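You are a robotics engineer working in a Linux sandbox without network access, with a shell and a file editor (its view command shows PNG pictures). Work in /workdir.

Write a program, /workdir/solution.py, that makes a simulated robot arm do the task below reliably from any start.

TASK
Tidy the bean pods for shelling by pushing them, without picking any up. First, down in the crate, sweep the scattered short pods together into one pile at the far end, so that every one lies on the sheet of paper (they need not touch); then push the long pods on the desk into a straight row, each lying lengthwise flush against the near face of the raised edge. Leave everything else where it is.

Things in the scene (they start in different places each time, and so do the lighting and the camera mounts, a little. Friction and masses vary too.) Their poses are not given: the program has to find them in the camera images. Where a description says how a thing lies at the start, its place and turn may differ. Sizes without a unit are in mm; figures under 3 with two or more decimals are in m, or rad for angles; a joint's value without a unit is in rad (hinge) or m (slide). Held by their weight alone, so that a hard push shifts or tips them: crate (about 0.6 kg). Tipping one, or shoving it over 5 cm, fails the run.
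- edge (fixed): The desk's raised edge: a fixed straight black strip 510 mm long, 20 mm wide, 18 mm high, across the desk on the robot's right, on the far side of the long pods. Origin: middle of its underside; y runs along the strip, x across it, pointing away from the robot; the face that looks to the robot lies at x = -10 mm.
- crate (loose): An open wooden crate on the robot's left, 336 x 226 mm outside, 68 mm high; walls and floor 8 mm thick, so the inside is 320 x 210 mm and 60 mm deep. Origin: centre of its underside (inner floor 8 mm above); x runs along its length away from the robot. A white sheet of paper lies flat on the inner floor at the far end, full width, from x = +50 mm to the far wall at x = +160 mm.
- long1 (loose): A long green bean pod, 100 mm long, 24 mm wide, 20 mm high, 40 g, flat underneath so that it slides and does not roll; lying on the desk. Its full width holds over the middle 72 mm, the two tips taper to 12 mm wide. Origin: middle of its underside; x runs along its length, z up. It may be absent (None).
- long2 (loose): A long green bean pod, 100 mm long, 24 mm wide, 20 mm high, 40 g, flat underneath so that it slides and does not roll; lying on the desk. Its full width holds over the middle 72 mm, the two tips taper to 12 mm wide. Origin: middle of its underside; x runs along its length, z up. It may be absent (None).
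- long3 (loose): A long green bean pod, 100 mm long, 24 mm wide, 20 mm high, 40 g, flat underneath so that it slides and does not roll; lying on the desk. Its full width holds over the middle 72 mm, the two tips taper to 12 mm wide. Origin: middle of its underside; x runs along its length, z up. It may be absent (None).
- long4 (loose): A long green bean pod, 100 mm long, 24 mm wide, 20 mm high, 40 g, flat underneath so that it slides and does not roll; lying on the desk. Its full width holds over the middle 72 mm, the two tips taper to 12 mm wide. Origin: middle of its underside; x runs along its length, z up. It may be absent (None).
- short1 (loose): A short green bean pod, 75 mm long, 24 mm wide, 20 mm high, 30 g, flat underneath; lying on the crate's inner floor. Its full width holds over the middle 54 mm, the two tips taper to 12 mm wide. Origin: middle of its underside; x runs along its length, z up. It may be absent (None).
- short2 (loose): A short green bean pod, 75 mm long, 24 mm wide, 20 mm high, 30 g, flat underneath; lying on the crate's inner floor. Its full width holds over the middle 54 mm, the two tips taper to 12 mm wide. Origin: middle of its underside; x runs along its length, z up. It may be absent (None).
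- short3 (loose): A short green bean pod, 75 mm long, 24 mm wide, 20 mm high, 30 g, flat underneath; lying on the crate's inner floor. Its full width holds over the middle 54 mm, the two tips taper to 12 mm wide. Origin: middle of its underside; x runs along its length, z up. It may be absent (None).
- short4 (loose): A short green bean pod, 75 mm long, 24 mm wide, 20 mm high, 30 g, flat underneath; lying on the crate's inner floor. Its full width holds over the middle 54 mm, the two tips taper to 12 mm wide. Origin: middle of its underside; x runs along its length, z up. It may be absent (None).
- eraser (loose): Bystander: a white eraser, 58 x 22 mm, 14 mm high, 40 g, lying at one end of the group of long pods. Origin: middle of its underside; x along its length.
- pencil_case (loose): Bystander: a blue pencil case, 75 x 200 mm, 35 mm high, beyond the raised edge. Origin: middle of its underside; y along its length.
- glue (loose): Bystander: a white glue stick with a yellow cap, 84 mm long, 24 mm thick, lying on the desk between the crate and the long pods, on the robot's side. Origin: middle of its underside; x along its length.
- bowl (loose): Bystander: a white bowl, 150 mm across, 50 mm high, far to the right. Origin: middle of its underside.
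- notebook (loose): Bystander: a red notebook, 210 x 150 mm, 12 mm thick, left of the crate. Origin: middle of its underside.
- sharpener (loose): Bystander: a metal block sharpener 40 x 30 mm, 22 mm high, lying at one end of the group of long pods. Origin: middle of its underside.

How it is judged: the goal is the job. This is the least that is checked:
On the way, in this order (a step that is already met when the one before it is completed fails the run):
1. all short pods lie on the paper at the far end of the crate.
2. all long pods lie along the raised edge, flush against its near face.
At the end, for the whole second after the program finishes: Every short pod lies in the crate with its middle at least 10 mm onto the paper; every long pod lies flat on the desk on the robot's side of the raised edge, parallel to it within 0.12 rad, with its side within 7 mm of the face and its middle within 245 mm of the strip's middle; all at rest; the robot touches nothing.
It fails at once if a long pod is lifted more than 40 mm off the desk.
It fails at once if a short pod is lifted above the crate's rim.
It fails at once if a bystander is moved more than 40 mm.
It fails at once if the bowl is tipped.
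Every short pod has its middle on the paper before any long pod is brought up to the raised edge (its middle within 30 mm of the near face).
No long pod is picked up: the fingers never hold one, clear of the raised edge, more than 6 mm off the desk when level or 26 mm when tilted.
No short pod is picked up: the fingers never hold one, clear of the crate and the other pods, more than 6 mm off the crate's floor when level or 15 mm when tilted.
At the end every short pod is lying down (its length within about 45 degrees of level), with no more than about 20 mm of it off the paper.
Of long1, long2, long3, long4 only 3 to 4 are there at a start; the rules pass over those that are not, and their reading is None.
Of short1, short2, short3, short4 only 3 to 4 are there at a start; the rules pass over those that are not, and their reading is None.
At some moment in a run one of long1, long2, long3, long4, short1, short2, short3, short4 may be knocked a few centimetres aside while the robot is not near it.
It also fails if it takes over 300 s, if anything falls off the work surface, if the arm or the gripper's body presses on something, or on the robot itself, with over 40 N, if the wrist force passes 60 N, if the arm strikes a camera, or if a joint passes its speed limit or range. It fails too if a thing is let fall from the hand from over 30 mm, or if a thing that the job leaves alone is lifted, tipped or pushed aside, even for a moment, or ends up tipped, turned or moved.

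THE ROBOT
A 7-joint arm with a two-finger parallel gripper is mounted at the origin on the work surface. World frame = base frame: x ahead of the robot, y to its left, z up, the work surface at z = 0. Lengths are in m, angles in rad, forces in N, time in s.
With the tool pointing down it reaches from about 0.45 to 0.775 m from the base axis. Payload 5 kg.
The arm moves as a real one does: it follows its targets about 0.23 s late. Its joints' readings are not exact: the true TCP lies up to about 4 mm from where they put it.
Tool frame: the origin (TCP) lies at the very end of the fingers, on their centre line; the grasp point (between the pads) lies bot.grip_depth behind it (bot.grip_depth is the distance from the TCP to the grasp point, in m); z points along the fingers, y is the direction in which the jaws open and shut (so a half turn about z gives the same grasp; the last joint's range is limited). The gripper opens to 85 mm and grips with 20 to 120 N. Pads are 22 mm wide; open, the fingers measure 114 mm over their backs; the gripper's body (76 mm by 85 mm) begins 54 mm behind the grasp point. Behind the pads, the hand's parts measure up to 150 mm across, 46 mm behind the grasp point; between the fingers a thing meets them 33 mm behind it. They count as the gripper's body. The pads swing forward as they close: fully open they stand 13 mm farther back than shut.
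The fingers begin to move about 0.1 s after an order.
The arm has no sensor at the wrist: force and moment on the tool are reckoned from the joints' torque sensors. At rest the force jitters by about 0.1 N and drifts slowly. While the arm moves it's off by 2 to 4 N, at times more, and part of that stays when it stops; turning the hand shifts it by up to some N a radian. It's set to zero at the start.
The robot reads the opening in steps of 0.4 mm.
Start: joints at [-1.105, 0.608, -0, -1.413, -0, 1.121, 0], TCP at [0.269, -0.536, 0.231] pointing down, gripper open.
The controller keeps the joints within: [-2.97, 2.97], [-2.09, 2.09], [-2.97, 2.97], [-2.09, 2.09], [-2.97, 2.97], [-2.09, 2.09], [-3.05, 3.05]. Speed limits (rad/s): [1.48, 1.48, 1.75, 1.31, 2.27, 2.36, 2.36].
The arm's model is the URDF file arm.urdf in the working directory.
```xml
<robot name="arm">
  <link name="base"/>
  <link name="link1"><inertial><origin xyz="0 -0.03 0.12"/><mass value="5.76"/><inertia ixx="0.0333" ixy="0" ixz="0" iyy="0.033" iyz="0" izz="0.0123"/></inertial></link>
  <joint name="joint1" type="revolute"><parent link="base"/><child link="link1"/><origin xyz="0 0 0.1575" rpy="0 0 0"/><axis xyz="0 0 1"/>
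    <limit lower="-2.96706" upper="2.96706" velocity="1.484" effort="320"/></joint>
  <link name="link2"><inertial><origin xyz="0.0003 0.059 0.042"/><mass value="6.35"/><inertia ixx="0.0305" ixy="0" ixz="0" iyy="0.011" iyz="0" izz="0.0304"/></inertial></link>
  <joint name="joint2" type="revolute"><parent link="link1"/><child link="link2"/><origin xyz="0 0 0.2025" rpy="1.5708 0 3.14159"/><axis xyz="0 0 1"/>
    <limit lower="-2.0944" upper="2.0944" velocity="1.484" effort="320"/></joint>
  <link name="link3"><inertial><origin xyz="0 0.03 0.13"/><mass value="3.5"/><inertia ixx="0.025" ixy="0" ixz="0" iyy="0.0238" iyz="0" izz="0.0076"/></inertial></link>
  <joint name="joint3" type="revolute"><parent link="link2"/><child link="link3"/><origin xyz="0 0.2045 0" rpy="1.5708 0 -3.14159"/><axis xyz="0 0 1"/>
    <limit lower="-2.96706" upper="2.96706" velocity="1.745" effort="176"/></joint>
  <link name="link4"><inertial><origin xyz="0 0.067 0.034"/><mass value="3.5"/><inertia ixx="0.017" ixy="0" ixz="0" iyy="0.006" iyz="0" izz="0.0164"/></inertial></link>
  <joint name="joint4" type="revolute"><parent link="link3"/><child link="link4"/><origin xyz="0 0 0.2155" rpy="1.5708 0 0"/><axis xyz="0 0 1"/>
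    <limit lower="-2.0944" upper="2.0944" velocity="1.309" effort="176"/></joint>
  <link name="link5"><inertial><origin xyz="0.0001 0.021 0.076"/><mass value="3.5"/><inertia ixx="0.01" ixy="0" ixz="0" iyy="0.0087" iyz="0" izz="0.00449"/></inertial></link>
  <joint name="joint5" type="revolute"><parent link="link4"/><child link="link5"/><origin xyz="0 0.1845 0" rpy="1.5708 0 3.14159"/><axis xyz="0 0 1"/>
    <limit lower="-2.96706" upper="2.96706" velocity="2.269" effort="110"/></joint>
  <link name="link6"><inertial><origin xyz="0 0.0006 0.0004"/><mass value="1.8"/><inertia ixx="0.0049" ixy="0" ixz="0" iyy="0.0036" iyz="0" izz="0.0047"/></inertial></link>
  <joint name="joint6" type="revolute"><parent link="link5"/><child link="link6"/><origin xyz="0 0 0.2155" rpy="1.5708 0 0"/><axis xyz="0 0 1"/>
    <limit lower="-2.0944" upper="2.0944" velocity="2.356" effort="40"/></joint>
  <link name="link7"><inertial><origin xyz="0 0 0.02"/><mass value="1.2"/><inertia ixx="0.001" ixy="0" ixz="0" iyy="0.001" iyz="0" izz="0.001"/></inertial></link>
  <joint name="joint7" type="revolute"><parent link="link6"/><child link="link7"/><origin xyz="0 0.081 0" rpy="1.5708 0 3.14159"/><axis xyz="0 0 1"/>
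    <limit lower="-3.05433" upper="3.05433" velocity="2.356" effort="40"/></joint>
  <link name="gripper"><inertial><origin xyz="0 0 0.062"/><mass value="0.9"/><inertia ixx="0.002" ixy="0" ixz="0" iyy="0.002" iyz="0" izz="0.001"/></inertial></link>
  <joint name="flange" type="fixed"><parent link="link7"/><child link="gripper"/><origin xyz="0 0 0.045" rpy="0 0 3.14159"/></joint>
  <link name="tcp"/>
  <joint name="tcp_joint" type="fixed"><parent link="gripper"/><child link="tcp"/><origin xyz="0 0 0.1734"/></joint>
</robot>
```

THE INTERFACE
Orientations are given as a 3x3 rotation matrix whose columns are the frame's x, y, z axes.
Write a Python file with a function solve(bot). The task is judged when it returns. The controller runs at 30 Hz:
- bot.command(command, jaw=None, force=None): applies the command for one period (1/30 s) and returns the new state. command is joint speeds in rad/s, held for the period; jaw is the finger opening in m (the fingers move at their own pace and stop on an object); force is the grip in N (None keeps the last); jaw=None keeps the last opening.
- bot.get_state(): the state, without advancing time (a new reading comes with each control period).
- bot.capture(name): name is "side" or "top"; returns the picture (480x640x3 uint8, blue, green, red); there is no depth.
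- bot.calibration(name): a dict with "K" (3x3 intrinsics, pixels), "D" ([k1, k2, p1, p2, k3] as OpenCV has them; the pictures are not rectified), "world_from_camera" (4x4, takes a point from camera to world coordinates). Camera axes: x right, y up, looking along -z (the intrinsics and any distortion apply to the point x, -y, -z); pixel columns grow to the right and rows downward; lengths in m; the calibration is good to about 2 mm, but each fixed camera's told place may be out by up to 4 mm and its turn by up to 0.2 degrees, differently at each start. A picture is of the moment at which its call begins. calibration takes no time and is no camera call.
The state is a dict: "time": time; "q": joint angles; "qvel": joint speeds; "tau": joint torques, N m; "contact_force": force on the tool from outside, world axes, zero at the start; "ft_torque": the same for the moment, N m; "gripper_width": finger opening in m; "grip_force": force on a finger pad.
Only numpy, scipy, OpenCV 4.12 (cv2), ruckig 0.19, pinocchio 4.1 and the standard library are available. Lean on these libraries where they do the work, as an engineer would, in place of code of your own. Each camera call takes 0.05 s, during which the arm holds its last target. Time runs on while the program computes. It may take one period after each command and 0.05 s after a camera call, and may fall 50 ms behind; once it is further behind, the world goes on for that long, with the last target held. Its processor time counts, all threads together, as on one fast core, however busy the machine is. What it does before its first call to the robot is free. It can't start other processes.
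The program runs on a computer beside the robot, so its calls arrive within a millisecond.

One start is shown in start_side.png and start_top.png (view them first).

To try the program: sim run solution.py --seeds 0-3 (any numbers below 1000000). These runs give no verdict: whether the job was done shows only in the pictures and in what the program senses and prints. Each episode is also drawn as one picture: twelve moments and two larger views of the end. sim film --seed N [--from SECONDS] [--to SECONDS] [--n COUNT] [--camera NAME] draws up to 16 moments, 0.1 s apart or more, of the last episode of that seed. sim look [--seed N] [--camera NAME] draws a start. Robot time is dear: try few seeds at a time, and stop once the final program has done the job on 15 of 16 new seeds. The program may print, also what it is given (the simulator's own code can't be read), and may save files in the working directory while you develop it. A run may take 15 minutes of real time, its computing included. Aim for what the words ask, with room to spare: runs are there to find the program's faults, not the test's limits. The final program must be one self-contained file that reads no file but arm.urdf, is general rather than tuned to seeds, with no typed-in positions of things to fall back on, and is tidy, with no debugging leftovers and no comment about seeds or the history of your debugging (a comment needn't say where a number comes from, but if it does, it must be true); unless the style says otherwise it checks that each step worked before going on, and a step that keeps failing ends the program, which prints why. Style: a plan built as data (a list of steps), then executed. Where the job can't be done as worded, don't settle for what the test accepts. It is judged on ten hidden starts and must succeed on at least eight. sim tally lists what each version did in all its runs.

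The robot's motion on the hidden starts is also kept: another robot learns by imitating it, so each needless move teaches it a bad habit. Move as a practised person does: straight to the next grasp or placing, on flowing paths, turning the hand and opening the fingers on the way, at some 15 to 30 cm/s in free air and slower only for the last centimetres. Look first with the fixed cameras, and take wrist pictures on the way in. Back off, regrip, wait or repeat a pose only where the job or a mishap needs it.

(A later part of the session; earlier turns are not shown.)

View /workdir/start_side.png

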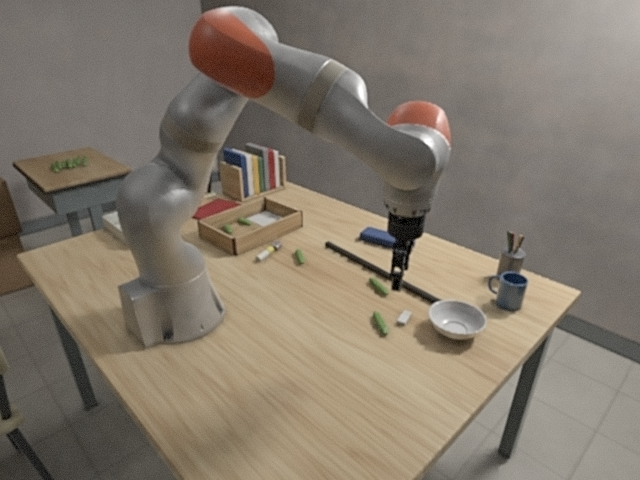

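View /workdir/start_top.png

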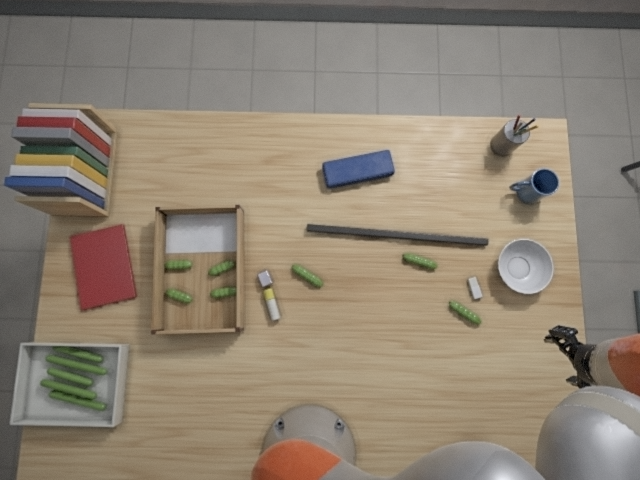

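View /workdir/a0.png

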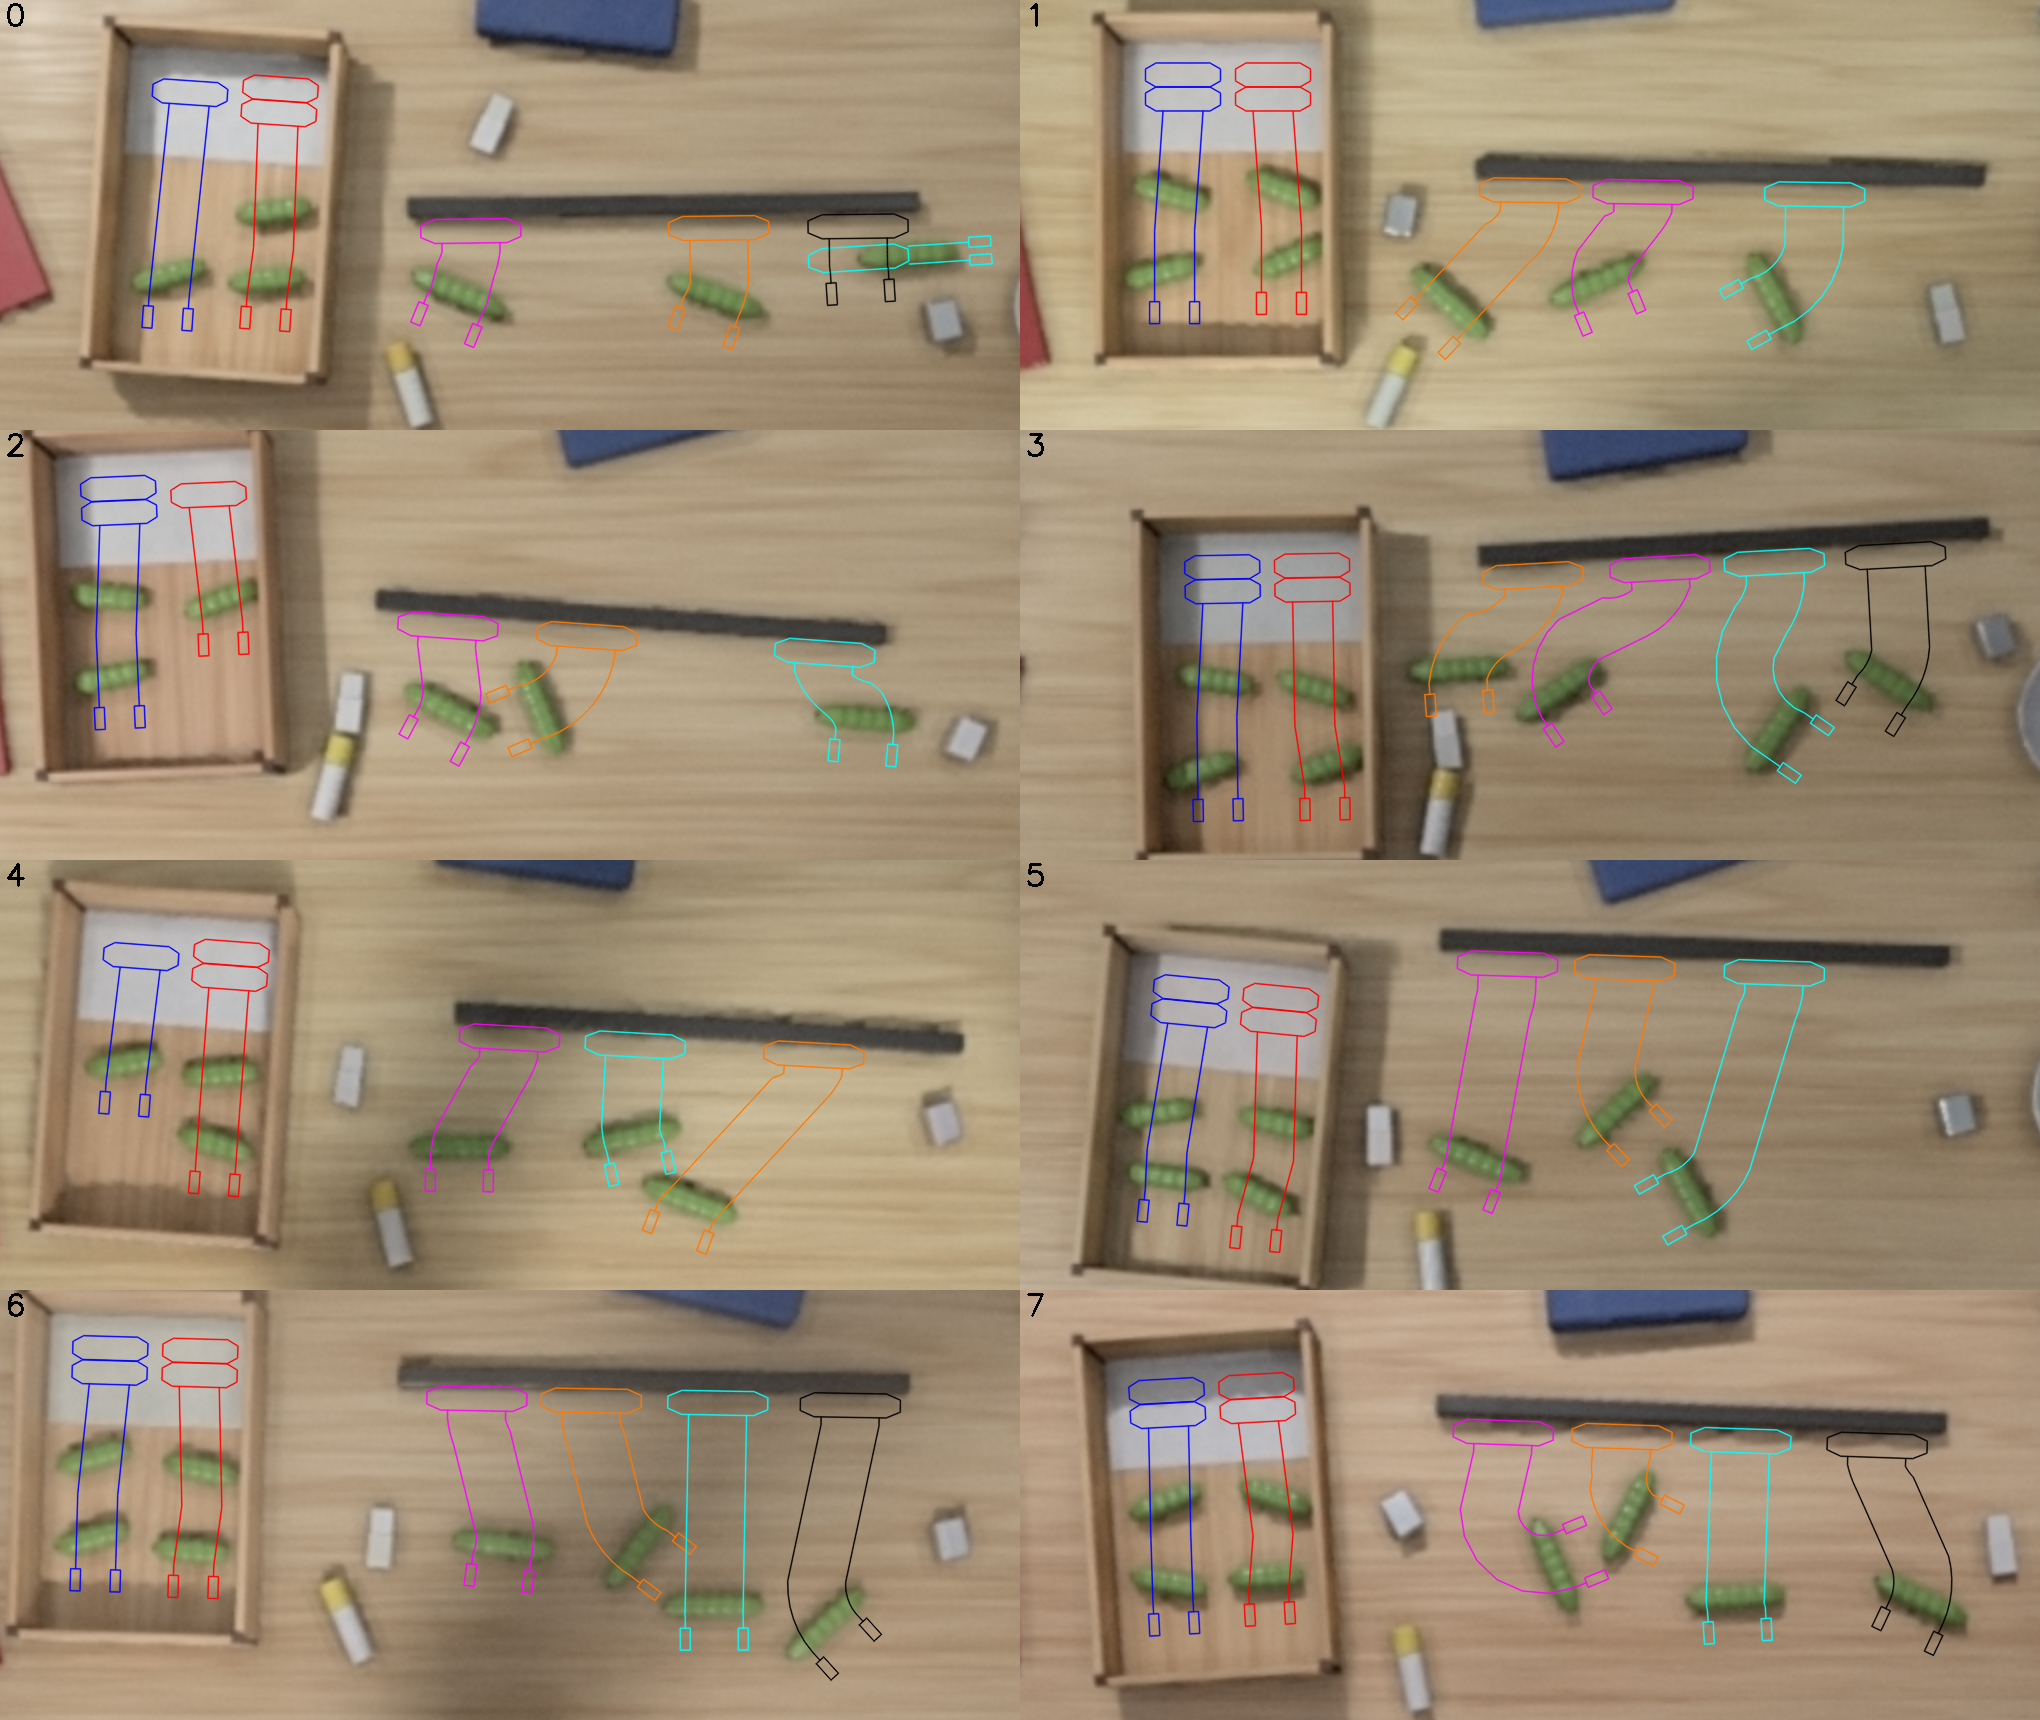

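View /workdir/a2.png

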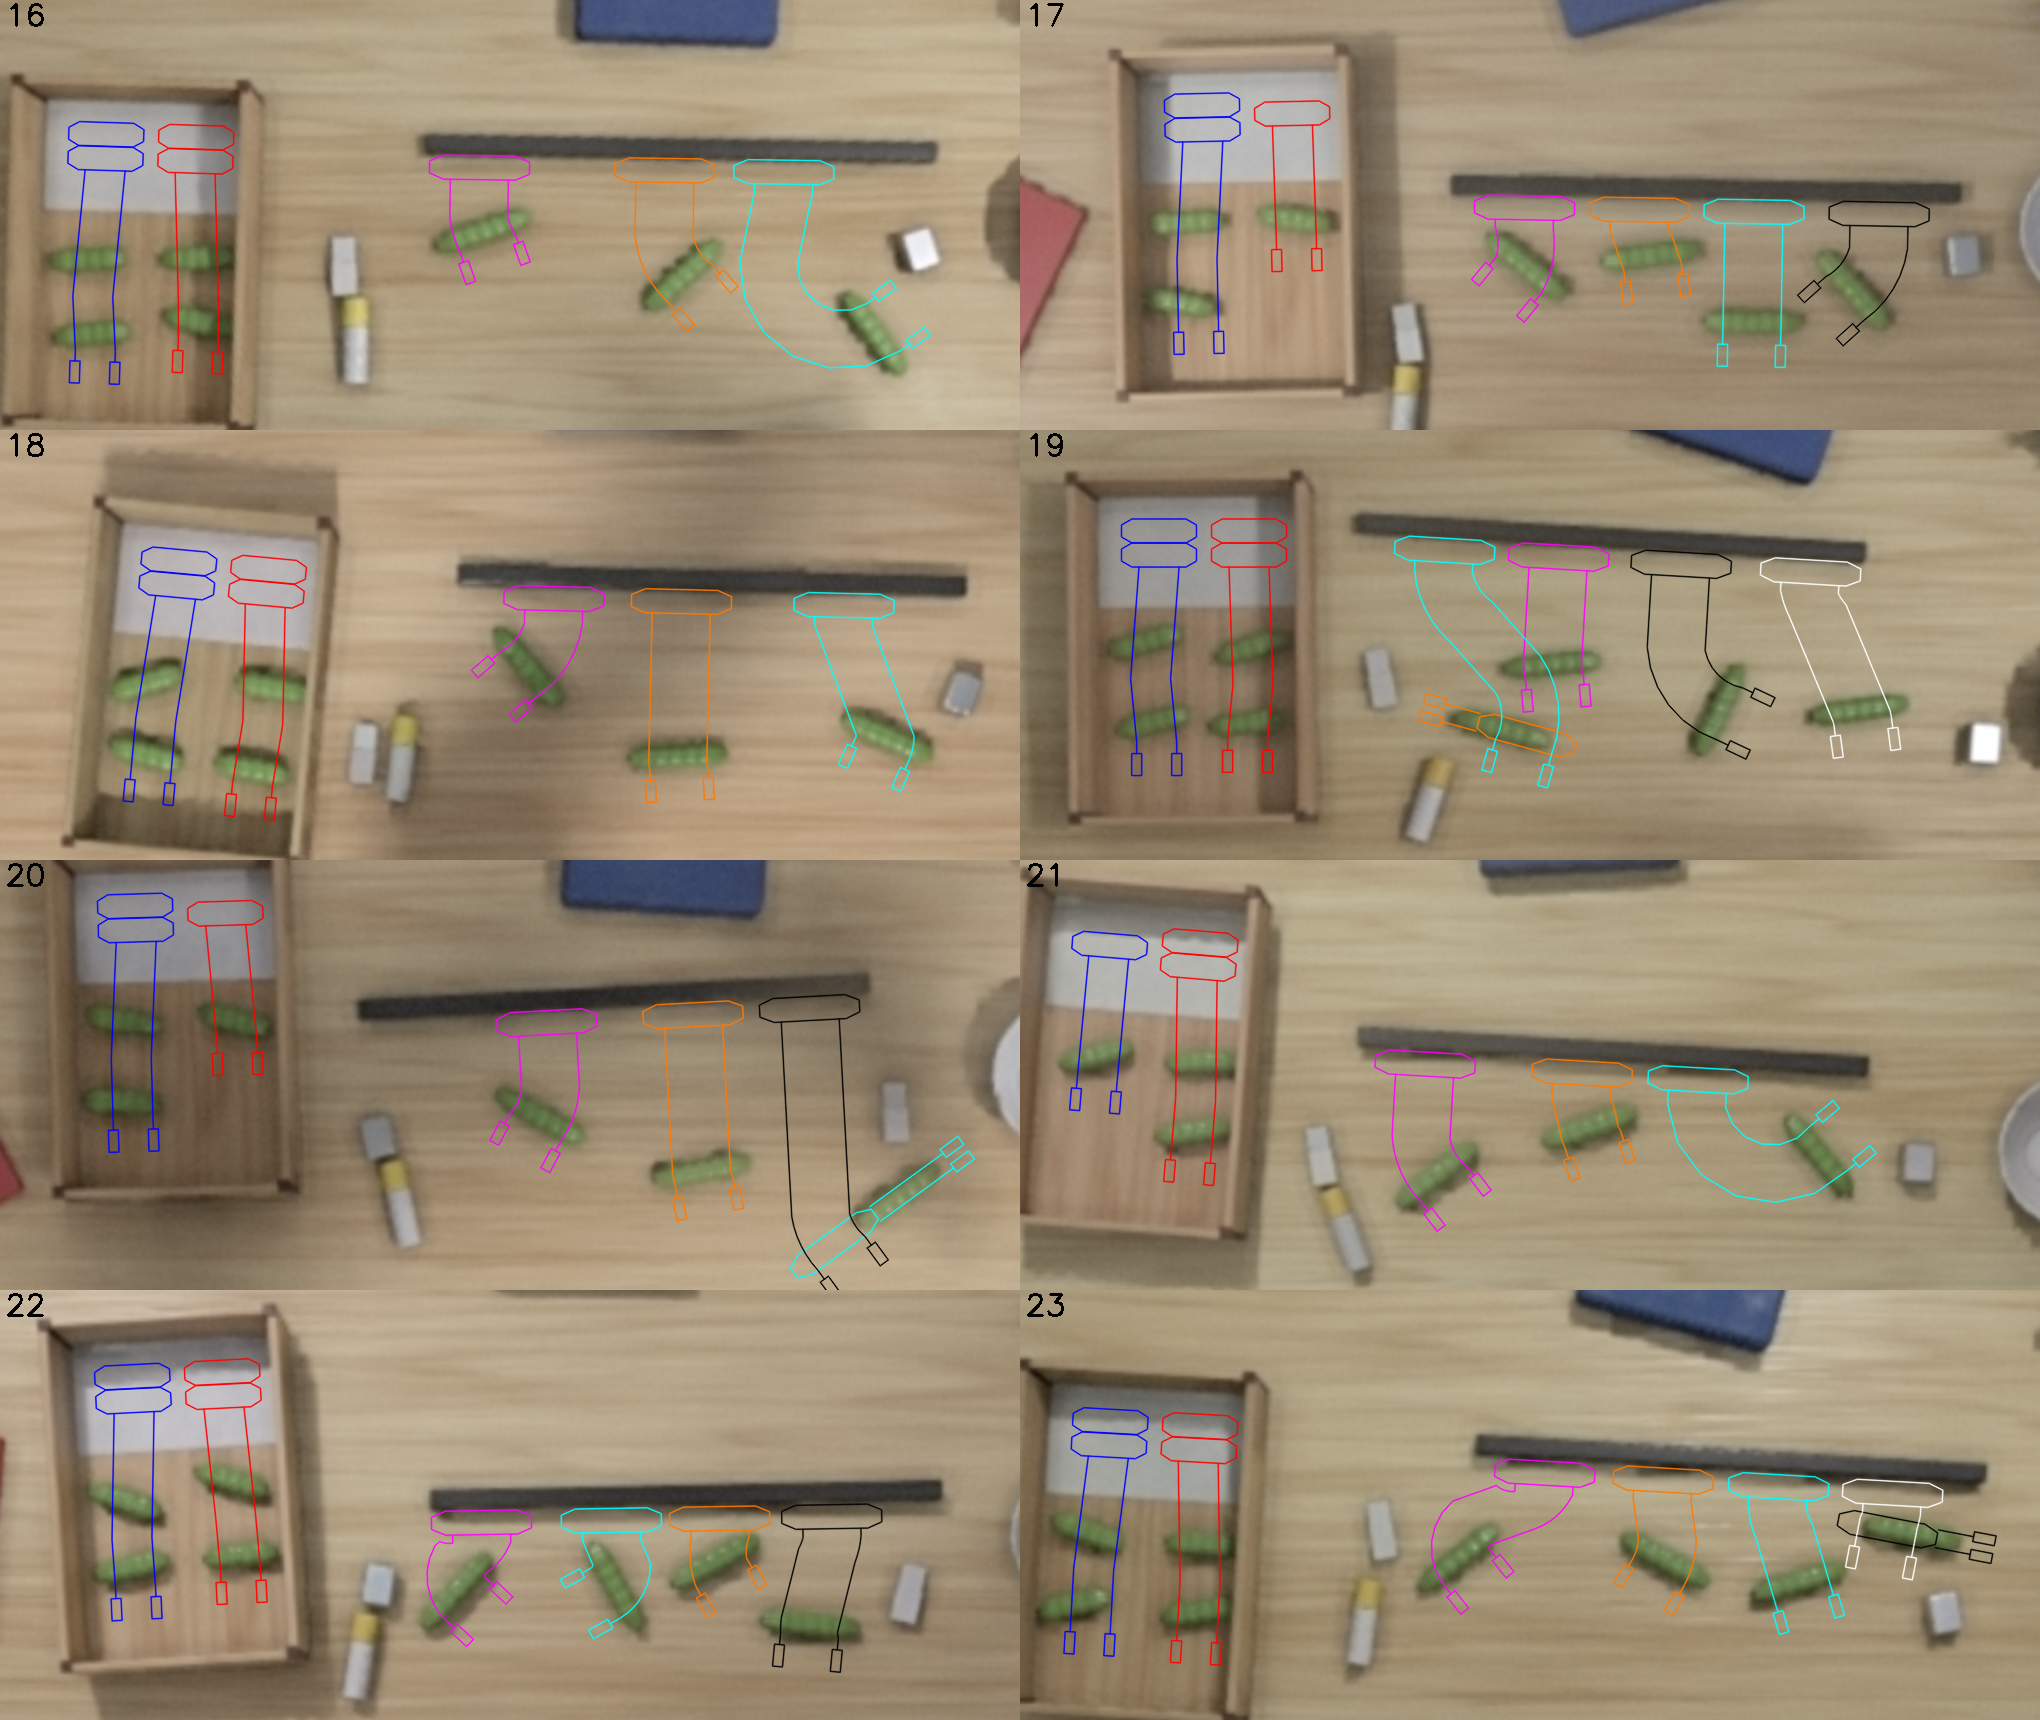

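View /workdir/a1.png

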